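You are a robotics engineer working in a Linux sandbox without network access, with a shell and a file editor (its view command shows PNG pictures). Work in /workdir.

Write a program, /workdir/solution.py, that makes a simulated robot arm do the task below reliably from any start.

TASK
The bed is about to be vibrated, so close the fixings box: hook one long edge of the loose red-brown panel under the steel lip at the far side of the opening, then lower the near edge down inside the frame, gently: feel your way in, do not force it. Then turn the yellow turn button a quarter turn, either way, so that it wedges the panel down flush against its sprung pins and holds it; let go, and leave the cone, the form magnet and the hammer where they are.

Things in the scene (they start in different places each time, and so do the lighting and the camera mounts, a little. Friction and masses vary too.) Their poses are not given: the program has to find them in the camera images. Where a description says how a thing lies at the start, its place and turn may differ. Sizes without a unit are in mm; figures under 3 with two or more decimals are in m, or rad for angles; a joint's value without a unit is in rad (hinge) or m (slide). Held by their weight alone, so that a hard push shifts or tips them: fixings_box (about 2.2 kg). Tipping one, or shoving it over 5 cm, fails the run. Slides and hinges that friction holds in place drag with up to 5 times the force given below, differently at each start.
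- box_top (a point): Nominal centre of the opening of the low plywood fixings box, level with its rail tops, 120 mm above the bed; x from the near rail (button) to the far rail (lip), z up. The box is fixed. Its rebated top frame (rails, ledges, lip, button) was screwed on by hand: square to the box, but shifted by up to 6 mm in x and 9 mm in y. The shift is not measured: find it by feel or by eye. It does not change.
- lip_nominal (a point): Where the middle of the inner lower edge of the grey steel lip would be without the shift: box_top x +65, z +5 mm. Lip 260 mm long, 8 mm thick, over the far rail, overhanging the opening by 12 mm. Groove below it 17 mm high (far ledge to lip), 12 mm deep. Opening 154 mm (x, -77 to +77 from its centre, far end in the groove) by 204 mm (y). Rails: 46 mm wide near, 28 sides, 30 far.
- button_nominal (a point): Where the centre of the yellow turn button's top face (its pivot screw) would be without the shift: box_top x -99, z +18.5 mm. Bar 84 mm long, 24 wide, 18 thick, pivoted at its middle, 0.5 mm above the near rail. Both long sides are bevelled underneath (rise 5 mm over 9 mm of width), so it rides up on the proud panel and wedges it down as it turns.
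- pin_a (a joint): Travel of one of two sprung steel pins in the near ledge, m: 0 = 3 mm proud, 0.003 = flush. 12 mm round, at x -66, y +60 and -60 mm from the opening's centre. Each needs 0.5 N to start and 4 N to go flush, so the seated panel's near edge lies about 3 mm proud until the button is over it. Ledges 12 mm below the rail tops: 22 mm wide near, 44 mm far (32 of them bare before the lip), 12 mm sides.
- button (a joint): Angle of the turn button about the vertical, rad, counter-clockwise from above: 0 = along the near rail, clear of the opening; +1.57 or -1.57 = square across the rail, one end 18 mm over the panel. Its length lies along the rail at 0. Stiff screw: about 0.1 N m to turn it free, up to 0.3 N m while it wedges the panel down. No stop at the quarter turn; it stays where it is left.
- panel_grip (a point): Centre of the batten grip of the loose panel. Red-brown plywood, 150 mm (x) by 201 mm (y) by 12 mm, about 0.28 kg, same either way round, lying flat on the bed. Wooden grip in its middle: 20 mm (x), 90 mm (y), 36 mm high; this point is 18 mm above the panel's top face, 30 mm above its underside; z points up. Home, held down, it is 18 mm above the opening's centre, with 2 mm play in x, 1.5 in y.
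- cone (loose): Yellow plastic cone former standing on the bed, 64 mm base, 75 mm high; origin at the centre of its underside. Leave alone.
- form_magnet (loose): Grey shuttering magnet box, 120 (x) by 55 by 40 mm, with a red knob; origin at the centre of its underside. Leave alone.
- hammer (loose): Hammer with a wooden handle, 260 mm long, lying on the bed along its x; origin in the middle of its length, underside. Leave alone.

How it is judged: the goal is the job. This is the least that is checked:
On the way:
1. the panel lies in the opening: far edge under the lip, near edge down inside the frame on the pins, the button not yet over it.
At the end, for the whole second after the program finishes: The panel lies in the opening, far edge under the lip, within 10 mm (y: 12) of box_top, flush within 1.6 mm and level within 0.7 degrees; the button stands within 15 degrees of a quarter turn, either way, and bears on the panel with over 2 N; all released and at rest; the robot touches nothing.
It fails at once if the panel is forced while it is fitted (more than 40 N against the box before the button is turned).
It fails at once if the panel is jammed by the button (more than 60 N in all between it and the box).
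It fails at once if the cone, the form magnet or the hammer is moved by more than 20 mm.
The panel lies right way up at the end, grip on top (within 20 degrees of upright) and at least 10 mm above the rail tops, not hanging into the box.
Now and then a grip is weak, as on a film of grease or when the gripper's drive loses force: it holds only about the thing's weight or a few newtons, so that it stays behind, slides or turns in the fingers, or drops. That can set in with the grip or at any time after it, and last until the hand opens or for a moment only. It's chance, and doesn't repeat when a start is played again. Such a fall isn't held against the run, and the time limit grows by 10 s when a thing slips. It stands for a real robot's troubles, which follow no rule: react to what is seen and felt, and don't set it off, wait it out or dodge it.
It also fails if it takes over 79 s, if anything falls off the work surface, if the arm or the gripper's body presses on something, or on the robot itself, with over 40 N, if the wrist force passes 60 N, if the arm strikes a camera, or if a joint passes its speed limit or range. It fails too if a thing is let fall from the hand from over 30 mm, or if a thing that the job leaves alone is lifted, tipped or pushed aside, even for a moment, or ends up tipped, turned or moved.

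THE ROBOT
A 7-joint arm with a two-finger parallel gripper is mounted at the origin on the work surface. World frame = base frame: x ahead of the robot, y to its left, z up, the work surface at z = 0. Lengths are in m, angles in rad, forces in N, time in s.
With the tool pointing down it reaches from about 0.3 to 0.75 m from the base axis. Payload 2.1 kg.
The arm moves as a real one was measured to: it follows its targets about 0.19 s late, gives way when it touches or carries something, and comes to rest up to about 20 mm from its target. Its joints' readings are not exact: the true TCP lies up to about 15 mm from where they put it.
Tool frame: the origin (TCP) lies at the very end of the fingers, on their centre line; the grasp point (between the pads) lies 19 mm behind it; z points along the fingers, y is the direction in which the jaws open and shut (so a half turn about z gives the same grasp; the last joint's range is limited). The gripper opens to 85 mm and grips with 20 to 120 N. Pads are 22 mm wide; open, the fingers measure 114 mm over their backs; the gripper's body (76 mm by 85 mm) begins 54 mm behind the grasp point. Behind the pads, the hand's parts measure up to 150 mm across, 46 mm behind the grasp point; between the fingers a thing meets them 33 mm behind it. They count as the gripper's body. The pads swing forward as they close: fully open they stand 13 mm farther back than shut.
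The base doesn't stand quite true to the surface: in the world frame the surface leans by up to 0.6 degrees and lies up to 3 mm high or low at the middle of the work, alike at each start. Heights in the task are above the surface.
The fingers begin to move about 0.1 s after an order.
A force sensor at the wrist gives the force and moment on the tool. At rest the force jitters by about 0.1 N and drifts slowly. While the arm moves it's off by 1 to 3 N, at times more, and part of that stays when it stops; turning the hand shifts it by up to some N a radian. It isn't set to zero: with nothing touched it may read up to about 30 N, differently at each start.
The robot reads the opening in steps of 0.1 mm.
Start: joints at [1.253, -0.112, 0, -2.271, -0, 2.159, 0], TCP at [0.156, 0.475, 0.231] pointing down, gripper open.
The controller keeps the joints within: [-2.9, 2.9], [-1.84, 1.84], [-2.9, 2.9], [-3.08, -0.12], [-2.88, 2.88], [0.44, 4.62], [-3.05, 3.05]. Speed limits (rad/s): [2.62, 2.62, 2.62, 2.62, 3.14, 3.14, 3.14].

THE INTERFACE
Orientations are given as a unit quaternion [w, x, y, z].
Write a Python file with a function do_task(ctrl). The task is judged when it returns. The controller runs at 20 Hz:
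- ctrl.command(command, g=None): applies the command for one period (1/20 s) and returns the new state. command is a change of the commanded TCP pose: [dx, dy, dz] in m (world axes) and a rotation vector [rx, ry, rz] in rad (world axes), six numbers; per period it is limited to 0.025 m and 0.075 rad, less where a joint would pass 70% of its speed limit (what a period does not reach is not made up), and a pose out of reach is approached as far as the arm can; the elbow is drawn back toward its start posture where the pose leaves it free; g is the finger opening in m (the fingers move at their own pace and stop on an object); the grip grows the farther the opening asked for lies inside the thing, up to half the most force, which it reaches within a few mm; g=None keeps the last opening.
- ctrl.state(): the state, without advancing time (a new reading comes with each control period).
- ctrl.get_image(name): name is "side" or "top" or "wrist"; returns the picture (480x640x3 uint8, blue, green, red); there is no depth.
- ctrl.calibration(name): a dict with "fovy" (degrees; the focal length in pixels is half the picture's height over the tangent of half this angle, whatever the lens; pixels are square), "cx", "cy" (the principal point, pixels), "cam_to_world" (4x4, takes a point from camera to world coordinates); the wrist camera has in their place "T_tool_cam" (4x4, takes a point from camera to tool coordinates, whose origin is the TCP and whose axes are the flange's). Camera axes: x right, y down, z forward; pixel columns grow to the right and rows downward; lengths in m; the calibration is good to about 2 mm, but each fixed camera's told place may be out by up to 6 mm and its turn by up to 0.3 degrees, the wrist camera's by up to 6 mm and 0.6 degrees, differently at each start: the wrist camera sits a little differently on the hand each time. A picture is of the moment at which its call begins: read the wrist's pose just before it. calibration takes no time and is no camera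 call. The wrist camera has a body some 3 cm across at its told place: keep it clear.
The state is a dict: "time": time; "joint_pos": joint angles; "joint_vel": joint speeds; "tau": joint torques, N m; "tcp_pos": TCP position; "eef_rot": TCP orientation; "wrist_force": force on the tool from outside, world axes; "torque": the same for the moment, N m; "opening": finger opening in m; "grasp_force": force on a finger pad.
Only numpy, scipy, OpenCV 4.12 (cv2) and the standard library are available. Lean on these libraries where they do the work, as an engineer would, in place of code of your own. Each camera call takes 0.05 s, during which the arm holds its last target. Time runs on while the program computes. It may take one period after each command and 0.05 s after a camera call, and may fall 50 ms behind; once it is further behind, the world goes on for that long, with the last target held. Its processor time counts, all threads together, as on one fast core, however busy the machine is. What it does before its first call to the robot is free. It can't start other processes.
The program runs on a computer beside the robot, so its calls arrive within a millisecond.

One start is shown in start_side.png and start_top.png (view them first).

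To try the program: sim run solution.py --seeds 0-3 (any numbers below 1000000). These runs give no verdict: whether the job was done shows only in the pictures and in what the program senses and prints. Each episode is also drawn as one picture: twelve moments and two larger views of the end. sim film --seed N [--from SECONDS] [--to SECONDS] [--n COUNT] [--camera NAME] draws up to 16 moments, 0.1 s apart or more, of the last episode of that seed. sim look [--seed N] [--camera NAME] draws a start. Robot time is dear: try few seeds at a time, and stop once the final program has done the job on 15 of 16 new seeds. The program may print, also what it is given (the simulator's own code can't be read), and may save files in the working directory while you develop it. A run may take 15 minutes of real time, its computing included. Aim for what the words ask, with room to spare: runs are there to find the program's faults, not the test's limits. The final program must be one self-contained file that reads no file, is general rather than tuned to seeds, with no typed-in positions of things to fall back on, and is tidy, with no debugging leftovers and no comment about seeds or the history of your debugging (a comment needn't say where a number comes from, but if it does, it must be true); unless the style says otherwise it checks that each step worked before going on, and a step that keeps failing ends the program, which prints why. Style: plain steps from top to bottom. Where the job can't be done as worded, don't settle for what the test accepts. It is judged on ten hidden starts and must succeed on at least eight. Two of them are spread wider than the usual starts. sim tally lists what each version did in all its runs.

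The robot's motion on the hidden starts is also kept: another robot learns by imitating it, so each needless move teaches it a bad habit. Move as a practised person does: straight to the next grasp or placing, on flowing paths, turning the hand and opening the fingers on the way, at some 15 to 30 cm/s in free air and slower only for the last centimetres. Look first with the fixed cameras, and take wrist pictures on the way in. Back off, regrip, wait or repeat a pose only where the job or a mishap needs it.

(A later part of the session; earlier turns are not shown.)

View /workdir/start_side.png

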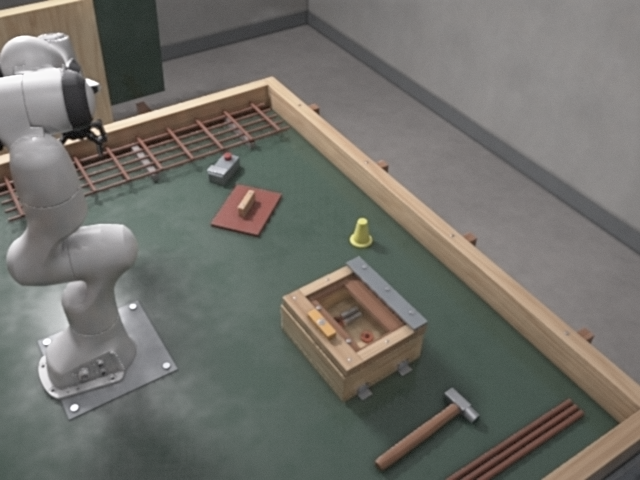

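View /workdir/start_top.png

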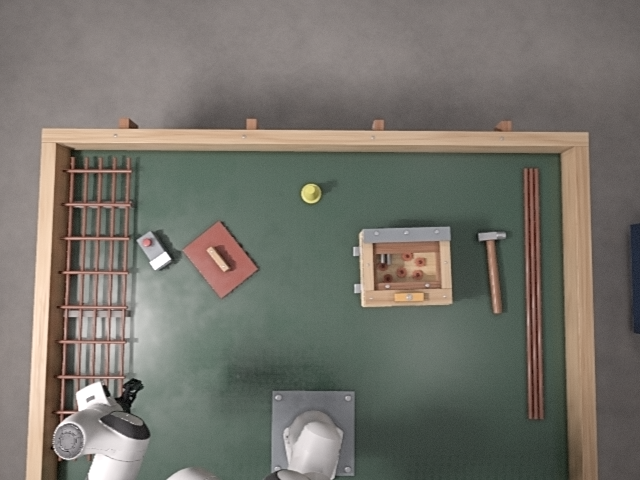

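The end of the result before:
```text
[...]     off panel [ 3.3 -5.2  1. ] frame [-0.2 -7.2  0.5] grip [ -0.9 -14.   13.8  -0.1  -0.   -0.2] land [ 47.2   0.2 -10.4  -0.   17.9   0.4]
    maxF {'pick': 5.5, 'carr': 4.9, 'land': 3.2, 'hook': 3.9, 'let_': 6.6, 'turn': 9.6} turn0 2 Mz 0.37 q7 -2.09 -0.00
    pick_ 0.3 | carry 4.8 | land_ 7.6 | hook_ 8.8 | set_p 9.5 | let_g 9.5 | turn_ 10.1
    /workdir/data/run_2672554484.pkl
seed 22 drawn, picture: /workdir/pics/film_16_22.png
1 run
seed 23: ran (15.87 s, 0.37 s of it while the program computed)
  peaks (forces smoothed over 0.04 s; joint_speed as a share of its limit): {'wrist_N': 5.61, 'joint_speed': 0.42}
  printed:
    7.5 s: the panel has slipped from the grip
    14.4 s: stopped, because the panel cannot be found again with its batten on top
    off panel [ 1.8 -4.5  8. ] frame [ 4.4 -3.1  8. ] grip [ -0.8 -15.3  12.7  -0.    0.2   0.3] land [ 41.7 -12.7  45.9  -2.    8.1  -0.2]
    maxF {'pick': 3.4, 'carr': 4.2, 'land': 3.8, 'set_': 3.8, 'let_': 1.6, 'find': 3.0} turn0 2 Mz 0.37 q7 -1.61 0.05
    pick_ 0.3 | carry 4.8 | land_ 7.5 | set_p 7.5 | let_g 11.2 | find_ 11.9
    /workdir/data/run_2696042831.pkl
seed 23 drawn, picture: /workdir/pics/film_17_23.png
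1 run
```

```bash
cd /workdir; python3 dev/show.py 2598258580 s 3.5 7 2 | cut -c1-135; python3 dev/show.py 2598258580 f 3.5 7;echo; python3 dev/show.py 2643157184 s 7.2 12 5| cut -c1-135; python3 dev/show.py 2643157184 f 7 15; echo; python3 dev/show.py 2672554484 f 8.8 10.3; echo; python3 dev/show.py 2696042831 f 7 15;python3 dev/show.py 2696042831 i 7.2 15 1
```

View /workdir/pics/m.png

View /workdir/pics/film_16_22.png

```text
 3.51 pick|   2.4  -14.5   13.4    0.1    0.1    0.2 |err    1.2    2.0   -2.7|F   -0.6   -1.0   -0.1  -0.03   0.05  -0.00| 50.0 0
 3.61 pick|   2.7  -15.1   13.4   -0.0   -0.1    0.2 |err    1.6    2.0   -2.2|F   -0.5   -1.2    0.1  -0.04   0.03   0.01| 36.8 0
 3.71 pick|   2.7  -15.4   13.2   -0.1   -0.2    0.3 |err    2.2    1.8   -2.1|F   -0.7   -1.8    0.6  -0.16   0.05   0.01| 21.8 0
 3.86 carr|  63.5  620.9 -120.1   64.1   -0.1   -0.1 |err    2.6    2.3   -1.5|F   -0.6   -1.4    0.2  -0.23   0.06   0.01| 18.6 60
 3.96 carr|  63.6  620.9 -119.4   64.3   -0.1   -0.2 |err    2.2    2.5   -1.7|F   -0.7   -1.4   -0.7  -0.10   0.09  -0.00| 21.4 60
 4.06 carr|  66.3  621.9 -112.3   64.7   -0.4   -0.7 |err    3.9    2.7   -4.0|F   -0.3   -1.1   -1.3  -0.15   0.11   0.00| 21.5 60
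 4.21 set_|  64.0  622.7  -96.3   64.6   -0.1    0.0 |err    6.1    3.5   -5.9|F   -0.1   -1.5   -0.8  -0.06   0.04  -0.00| 21.5 60
 4.31 set_|  62.5  622.2  -74.3   64.5    0.0    0.2 |err    4.8    3.4   -6.8|F   -0.5   -1.2   -0.6  -0.05   0.05  -0.01| 21.5 60
 4.41 set_|  62.5  622.0  -52.5   64.4   -0.2    0.0 |err    3.5    2.8    0.9|F   -0.2   -0.7    1.0  -0.04   0.07   0.00| 21.5 60
 4.51 set_|  63.3  621.9  -40.5   64.3   -0.6   -0.1 |err    3.4    2.6   10.1|F   -0.2   -0.9    2.4  -0.03   0.05  -0.00| 21.5 60
 4.61 set_|  60.6  619.8  -44.5   64.2   -0.2    0.2 |err    2.5    1.6   13.6|F    0.5   -0.7    1.9  -0.01  -0.01  -0.00| 21.5 60
 4.71 set_|  55.0  616.4  -58.2   64.1    0.7    0.7 |err   -3.2   -1.8   11.9|F   -0.3   -1.4    0.8  -0.07   0.08   0.01| 21.5 60
 4.81 set_|  56.4  616.9  -72.1   64.1    0.6    0.5 |err   -6.1   -3.3   10.1|F   -0.5   -1.2    0.5  -0.05   0.06   0.00| 21.5 60
 4.91 set_|  58.8  618.1  -86.3   64.1    0.4    0.1 |err   -3.7   -2.0    7.9|F   -0.5   -0.8    0.2  -0.02   0.01   0.00| 21.5 60
 5.01 set_|  57.8  617.2 -100.1   64.1    0.7    0.3 |err   -4.1   -2.2    5.4|F   -0.6   -0.8   -0.4  -0.03   0.05   0.01| 21.5 60
 5.11 set_|  58.9  617.3 -109.4   64.1    0.6    0.1 |err   -5.0   -3.0    2.9|F   -8.5   -4.2   26.4  -0.31   2.15   0.10| 21.5 60
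 3.81 pick  PANEL 0.97  516.1  290.0   18.3   64.7   -0.1   -0.1 | d    4.1   -0.2    0.5    0.3   -0.3   -0.1 | sd    0.2    0.1    0.5
 4.11 carr  PANEL 0.40  517.0  292.3   24.4   65.6   -0.6   -0.1 | d    0.3    2.3   -1.2    0.2   -0.2    0.6 | sd    0.2    0.2    0.4
 4.11 carr  PANEL 0.98  516.5  291.4   18.1   65.2    0.0   -0.0 | d   -0.8    2.5   -7.5   -0.2    0.4    0.6 | sd    0.2    0.1    0.7

 7.22 carr| 125.7 -255.8   69.0   52.5    2.2    0.2 |err    5.2   -1.5    2.7|F    0.8    0.9   -0.7  -0.04  -0.05  -0.01| 18.8 61
 7.57 carr| 106.7 -183.3   58.9   38.5    3.7    1.6 |err    2.2    4.0   -0.8|F    1.0    1.0    0.4   0.06   0.02  -0.05| 23.0 60
 7.87 set_|  88.9 -128.5   57.3   27.4    4.9    1.3 |err    0.2    0.5    3.8|F    0.5    0.9    1.3   0.07   0.00  -0.06| 17.1 0
 8.12 set_|  79.6 -104.7   52.8   22.5    5.5    0.9 |err   -3.2    3.3    1.2|F    0.3    1.4    0.6   0.16   0.01  -0.07| 0.0 0
 8.37 set_|  82.6 -116.2   52.4   22.9    5.6    1.0 |err   -3.1    0.7    2.5|F    1.0    1.0    0.6   0.13  -0.02  -0.07| 0.0 0
 8.62 set_|  92.4 -160.3   53.3   31.3    5.1    1.3 |err   -6.3   -0.5    2.9|F    1.2    0.3    0.7   0.06  -0.03  -0.06| 0.0 0
 8.87 set_| 103.1 -210.2   52.0   41.6    3.7    1.0 |err   -5.8   -5.5    0.7|F    0.4   -0.4    0.0  -0.01   0.00  -0.04| 0.0 0
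 9.12 set_| 114.2 -255.4   54.1   51.9    2.5    0.2 |err   -6.6    0.5    0.0|F    1.1    0.2    0.7   0.05   0.03  -0.03| 0.0 0
 9.37 set_| 123.5 -301.7   53.2   59.5    2.2   -0.5 |err   -5.3   -4.0   -0.1|F    0.5   -0.6    0.9  -0.07   0.03  -0.00| 0.0 0
 9.62 set_| 129.6 -308.4   43.6   62.1    2.0   -0.8 |err   -1.2   -1.9   -0.0|F    0.8    0.0    1.5   0.00   0.06  -0.00| 0.0 0
 9.87 set_| 134.0 -308.2   12.6   62.5    1.7   -0.8 |err    4.2    1.5    2.4|F    1.0    0.5    0.6   0.03   0.04  -0.00| 0.0 0
10.12 set_| 132.5 -310.8  -19.0   62.7    1.6   -0.6 |err    2.4   -0.5   -2.4|F    0.8    0.0    0.9   0.00   0.07   0.00| 0.0 0
10.37 set_| 131.0 -311.2  -46.0   62.9    1.4   -0.7 |err    1.0    0.7    1.4|F    0.5    0.3    1.3   0.03   0.07   0.01| 0.0 0
10.62 set_| 130.5 -313.3  -77.2   63.1    1.3   -0.6 |err   -0.2   -0.1   -0.0|F    0.7    0.4    0.8   0.01   0.07   0.00| 0.0 0
10.87 set_| 130.5 -314.2 -105.7   63.3    1.3   -0.6 |err   -0.2    0.3    0.5|F    0.8    0.4    0.6   0.01   0.07   0.01| 0.0 0
11.12 set_| 129.6 -315.0 -121.7   63.3    1.2   -0.5 |err   -1.4    0.1   -2.6|F    0.5   -0.0    0.4   0.00   0.07   0.00| 0.0 0
11.37 let_| 109.0 -388.0  -94.5   63.2    1.2   -1.6 |err   -0.8    0.7   -0.9|F    0.8    0.2    0.9   0.01   0.07   0.01| 20.8 0
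11.62 let_| 108.8 -388.2  -96.1   63.2    1.2   -1.5 |err   -0.5    0.5   -4.4|F    0.5    0.2    0.7   0.00   0.08   0.01| 50.0 0
11.97 find|   3.0  -20.8   35.2   -0.1   -0.6   -2.0 |err    7.6   -0.3  -11.6|F    0.6    0.1    0.7  -0.00   0.04   0.01| 50.0 0
 7.12 carr  PANEL 1.00  600.9 -155.7  205.0   45.9    1.3   -0.1 | d   -0.0   -0.0   -0.0   -0.0   -0.0    0.0 | sd    0.1    0.1    0.3
 7.32 carr  PANEL 0.98  601.5 -104.0  208.6   38.8    2.3    0.2 | d   -0.0   -0.0    0.1   -0.0   -0.0   -0.0 | sd    0.1    0.1    0.3
 7.52 carr  PANEL 0.65  591.5  -50.9  200.1   31.0    3.4    1.6 | d   -0.0   -0.3   -1.7   -0.0    0.0    0.9 | sd    0.1    0.1    0.3
 7.72 carr  PANEL 0.01  586.4   -8.9  202.7   22.9    3.9    1.5 | d    0.0   -2.3    0.1   -0.1   -0.0   -0.0 | sd    0.2    0.5    0.4
 7.72 carr  PANEL 0.01  588.0  -11.9  203.4   23.4    3.8   -1.1 | d    0.2   -5.7    0.8    0.3   -0.1   -2.7 | sd    0.5    1.8    6.0
11.82 let_  PANEL 0.04  601.5 -180.1   19.9   52.2    1.8   -1.7 | d    3.8    5.4    3.1    0.7    0.6   -1.2 | sd    1.5    2.4    3.5
11.82 let_  PANEL 0.00  588.5  206.5  128.2  -11.8    1.0    0.0 | d    0.0    0.0    0.0    0.0    0.0    0.0 | sd    4.0    4.0    4.0
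11.82 let_  PANEL 0.00  581.8  207.9  133.4  -11.8    5.0    0.0 | d    0.0    0.0    0.0   -0.0    0.0    0.0 | sd    4.0    4.0    4.0
11.82 let_  PANEL 0.00  567.4  210.9  143.5  -11.8   13.0    0.0 | d   -0.0    0.0    0.0    0.0    0.0   -0.0 | sd    4.0    4.0    4.0
13.77 find  PANEL 0.01  606.4 -184.6   16.9   51.7    1.7   -0.7 | d    3.4   -1.2    0.1    0.1    0.5   -0.2 | sd    2.4    2.3    3.9
13.77 find  PANEL 0.00  588.5  206.5  128.2  -11.8    1.0    0.0 | d    0.0    0.0    0.0    0.0    0.0    0.0 | sd    4.0    4.0    4.0
13.77 find  PANEL 0.00  581.8  207.9  133.4  -11.8    5.0    0.0 | d    0.0    0.0    0.0   -0.0    0.0    0.0 | sd    4.0    4.0    4.0
13.77 find  PANEL 0.00  567.4  210.9  143.5  -11.8   13.0    0.0 | d   -0.0    0.0    0.0    0.0    0.0   -0.0 | sd    4.0    4.0    4.0
13.77 find  PANEL 0.26  598.0 -122.1  123.9  -49.8  -11.5  -45.7 | d    5.1    5.1   -1.5    5.4    1.6   -2.1 | sd    1.6    2.3    1.6
13.77 find  PANEL 0.20  587.1 -139.7  166.1   -4.4  -20.4   72.9 | d    0.8    5.7   -7.8   -9.5    2.5   -8.2 | sd    1.6    2.7    2.1
13.77 find  PANEL 0.26  581.3 -127.0  166.0   10.5   25.1  -38.7 | d    1.2    5.9   -3.5    0.0    4.3    2.0 | sd    1.4    2.8    1.7
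13.77 find  PANEL 0.09  575.9 -155.4  200.8  -36.5   37.0   79.3 | d   -2.4   -1.1    0.5    2.5   -1.3    2.0 | sd    2.4    3.2    1.6
14.60 find  PANEL 0.03  597.2 -197.5   15.1   54.5    1.4   -1.1 | d  -12.4   -2.0   -2.0    2.9    0.1   -0.6 | sd    2.1    2.1    3.9
14.60 find  PANEL 0.00  588.5  206.5  128.2  -11.8    1.0    0.0 | d    0.0    0.0    0.0    0.0    0.0    0.0 | sd    4.0    4.0    4.0
14.60 find  PANEL 0.00  581.8  207.9  133.4  -11.8    5.0    0.0 | d    0.0    0.0    0.0   -0.0    0.0    0.0 | sd    4.0    4.0    4.0
14.60 find  PANEL 0.00  567.4  210.9  143.5  -11.8   13.0    0.0 | d   -0.0    0.0    0.0    0.0    0.0   -0.0 | sd    4.0    4.0    4.0
14.60 find  PANEL 0.89  569.9  -75.1   14.6   40.8    1.0   -0.4 | d   -0.4    0.2    6.1   -0.5   -2.5   -0.5 | sd    0.3    0.3    1.1
14.60 find BATTEN 0.77  569.9  -75.0   14.6   40.8    1.0   -0.4 | d    0.0    0.1    0.0    0.0   -0.0    0.0 | sd    0.3    0.4    0.5
14.60 find  PANEL 0.53  573.6  -77.3    8.9   40.8   -3.3   14.8 | d    4.6    3.4   -3.2   -1.5   11.5   -7.3 | sd    0.3    0.5    1.4
14.60 find  PANEL 0.38  586.1  -92.8  123.1  -49.4   -0.2  -49.4 | d   -1.3   -0.5    1.6   -8.8   -5.1    1.2 | sd    0.3    2.0    1.4
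14.60 find  PANEL 0.44  565.8 -110.3  126.7  -48.8   -0.2   61.5 | d   -2.7    1.0    0.7   10.3   -7.0   -0.9 | sd    0.3    1.9    1.3
14.79 pick  PANEL 0.87  570.0  -74.7   15.0   40.8    0.9   -0.4 | d    0.3    0.3    0.4    0.0   -0.1   -0.0 | sd    0.2    0.3    1.0
14.99 pick  PANEL 0.90  570.0  -74.6   15.0   40.9    0.9   -0.5 | d    0.1    0.1   -0.0    0.0   -0.0   -0.0 | sd    0.2    0.3    0.9

 8.91 hook _FRAME 1.00  570.3 -200.1  144.3    5.2   19.4   -0.8 | d    0.0    0.2   -0.1    0.0   -0.0    0.0 | sd    0.1    0.3    0.3
 8.91 hook  FRAME 0.94  589.8 -198.7  120.5    5.6    1.6   -1.1 | d    0.1   -0.1   -0.1    0.0   -0.0    0.0 | sd    0.3    0.3    1.0
 9.11 hook _FRAME 0.97  574.1 -199.4  143.8    5.3   18.8   -0.9 | d   -0.0    0.0    0.0    0.0   -0.0    0.0 | sd    0.2    0.3    0.4
 9.11 hook  FRAME 0.97  589.8 -198.4  120.5    5.6    1.6   -1.1 | d   -0.0    0.4    0.0    0.1    0.0    0.0 | sd    0.3    0.5    1.1
 9.31 hook _FRAME 0.44  578.9 -199.9  144.1    5.3   18.3   -0.7 | d    0.0   -2.4   -0.3    0.0   -0.0    0.2 | sd    0.2    0.3    0.4
 9.31 hook _FRAME 0.66  577.6 -199.1  141.7    5.2   17.7    1.0 | d   -0.4   -1.4   -2.9   -0.1   -0.6    2.0 | sd    0.4    0.6    2.7
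 9.31 hook  FRAME 0.95  589.8 -199.2  120.5    5.6    1.5   -1.1 | d   -0.1   -0.8   -0.0   -0.0   -0.0    0.0 | sd    0.3    0.3    1.1
 9.51 hook _FRAME 0.12  589.4 -201.7  141.6    5.2   17.0    0.6 | d   -0.0   -2.4   -0.1   -0.0   -0.0    0.1 | sd    0.2    0.4    0.4
 9.51 hook _FRAME 0.48  594.7 -205.1  155.4    9.0   17.1    7.5 | d    0.7   -6.1   14.5    3.6    0.2    5.9 | sd    0.4    0.4    2.7
10.11 let_  PANEL 0.78  593.5 -200.2  134.0    4.9    8.3    2.5 | d    6.2   -1.4   -6.2   -0.3   -8.6    2.1 | sd    0.3    0.2    1.9
10.11 let_ BATTEN 0.87  593.6 -200.4  134.0    4.8    8.3    2.5 | d    0.1   -0.1    0.1   -0.0   -0.0   -0.0 | sd    0.2    0.3    0.5
10.11 let_  PANEL 0.93  590.7 -200.4  122.3    5.9    3.2   -2.0 | d   -0.4   -1.3   -1.4    0.3    0.7   -1.0 | sd    0.4    0.2    1.0
10.11 let_ BATTEN 0.93  590.7 -199.9  122.3    5.9    3.3   -2.1 | d   -0.0    0.5   -0.0    0.0    0.1   -0.0 | sd    0.2    0.3    0.4
10.11 let_  PANEL 0.90  590.7 -200.4  122.4    5.9    3.4   -1.9 | d    7.0   -1.3   -5.9    0.3   -3.2   -0.9 | sd    0.4    0.2    1.0
10.11 let_  PANEL 0.36  582.8 -199.1  147.5    5.1   11.7   -1.8 | d   10.5    0.3   11.0   -0.4   -2.8   -0.6 | sd    2.1    0.2    2.0
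10.11 let_  PANEL 0.44  561.8 -231.9   92.2  -83.4   -2.5   18.6 | d    1.1    0.7    4.2   -1.7    3.7    0.3 | sd    0.2    0.5    0.7
10.11 let_  PANEL 0.32  586.2 -220.9  109.3   16.9    7.2  -30.4 | d    0.2   -2.3   -4.7    0.6    1.3    2.5 | sd    0.5    1.4    1.1
10.11 let_  PANEL 0.05  604.9 -259.8  120.1   25.8   34.6   64.5 | d   -0.3    3.0   -1.8   -1.9   -0.7   -7.2 | sd    0.4    1.9    1.3
10.11 let_  PANEL 0.09  618.4 -244.8  111.6   77.2  -22.8   70.9 | d   -4.5   -3.2   -1.4   -6.6   -0.0   -0.5 | sd    0.9    1.3    1.1

 7.05 carr  PANEL 0.99  486.5  100.8  200.5  -35.0    5.4   -1.1 | d    0.0   -0.0    0.0   -0.0    0.0   -0.0 | sd    0.1    0.1    0.3
 7.05 carr  FRAME 1.00  503.0  194.2  128.3  -10.6    0.0    0.2 | d   -2.4    0.2    1.0    0.7    0.0    0.2 | sd    1.1    1.2    1.7
 7.25 carr  PANEL 0.99  479.0  141.8  198.3  -24.4    6.3   -0.7 | d    0.0    0.1   -0.0   -0.1   -0.0   -0.1 | sd    0.1    0.1    0.3
 7.25 carr  FRAME 1.00  503.6  195.2  128.4  -10.5    0.2    0.1 | d    0.4    1.1    0.1    0.1    0.2   -0.1 | sd    0.9    0.6    1.1
 7.40 carr  PANEL 0.95  475.5  170.9  196.7  -16.8    7.2   -0.4 | d    0.1   -0.2    0.2    0.0   -0.1   -0.1 | sd    0.1    0.1    0.3
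 7.40 carr  FRAME 1.00  504.7  195.0  128.0  -10.3    0.8    0.1 | d    1.1   -0.0   -0.4    0.1    0.6   -0.0 | sd    0.7    0.4    0.9
 7.55 land  PANEL 0.26  474.0  193.0  196.6  -12.2    8.8   -0.1 | d    0.0    2.7   -0.0    0.1    0.0    0.0 | sd    0.2    0.2    0.4
 7.55 land  PANEL 0.31  469.8  192.3  162.7  -10.8    8.4    4.2 | d    1.3    1.2  -34.1    1.5   -0.5    4.0 | sd    0.3    0.2    1.7
11.95 let_  PANEL 0.00  520.1 -148.4   19.9  -95.7   -0.3    0.4 | d   -0.0    0.0    0.0    0.0    0.0    0.0 | sd    4.0    4.0    4.0
11.95 let_  PANEL 0.00  506.0  194.8  131.3  -10.3    1.8    0.1 | d    0.0    0.0    0.0    0.0    0.0   -0.0 | sd    4.0    4.0    4.0
11.95 let_  PANEL 0.00  499.3  196.0  136.6  -10.3    5.8    0.1 | d    0.0    0.0    0.0   -0.0    0.0    0.0 | sd    4.0    4.0    4.0
11.95 let_  PANEL 0.00  484.9  198.6  146.8  -10.3   13.8    0.1 | d    0.0    0.0    0.0    0.0    0.0   -0.0 | sd    4.0    4.0    4.0
14.15 find  PANEL 0.00  520.1 -148.4   19.9  -95.7   -0.3    0.4 | d   -0.0    0.0    0.0   -0.0    0.0   -0.0 | sd    4.0    4.0    4.0
14.15 find  PANEL 0.00  506.0  194.8  131.3  -10.3    1.8    0.1 | d    0.0    0.0    0.0    0.0    0.0   -0.0 | sd    4.0    4.0    4.0
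14.15 find  PANEL 0.00  499.3  196.0  136.6  -10.3    5.8    0.1 | d    0.0    0.0    0.0   -0.0    0.0    0.0 | sd    4.0    4.0    4.0
14.15 find  PANEL 0.00  484.9  198.6  146.8  -10.3   13.8    0.1 | d    0.0    0.0    0.0    0.0    0.0   -0.0 | sd    4.0    4.0    4.0
14.35 find  PANEL 0.00  520.1 -148.4   19.9  -95.7   -0.3    0.4 | d    0.0    0.0    0.0    0.0    0.0   -0.0 | sd    4.0    4.0    4.0
14.35 find  PANEL 0.00  506.0  194.8  131.3  -10.3    1.8    0.1 | d    0.0    0.0    0.0    0.0    0.0   -0.0 | sd    4.0    4.0    4.0
14.35 find  PANEL 0.00  499.3  196.0  136.6  -10.3    5.8    0.1 | d    0.0    0.0    0.0   -0.0    0.0    0.0 | sd    4.0    4.0    4.0
14.35 find  PANEL 0.00  484.9  198.6  146.8  -10.3   13.8    0.1 | d    0.0    0.0    0.0    0.0    0.0   -0.0 | sd    4.0    4.0    4.0
14.50 find  PANEL 0.00  520.1 -148.4   19.9  -95.7   -0.3    0.4 | d    0.0    0.0    0.0    0.0    0.0   -0.0 | sd    4.0    4.0    4.0
14.50 find  PANEL 0.00  506.0  194.8  131.3  -10.3    1.8    0.1 | d    0.0    0.0    0.0    0.0    0.0   -0.0 | sd    4.0    4.0    4.0
14.50 find  PANEL 0.00  499.3  196.0  136.6  -10.3    5.8    0.1 | d    0.0    0.0    0.0   -0.0    0.0    0.0 | sd    4.0    4.0    4.0
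14.50 find  PANEL 0.00  484.9  198.6  146.8  -10.3   13.8    0.1 | d    0.0    0.0    0.0    0.0    0.0   -0.0 | sd    4.0    4.0    4.0
```

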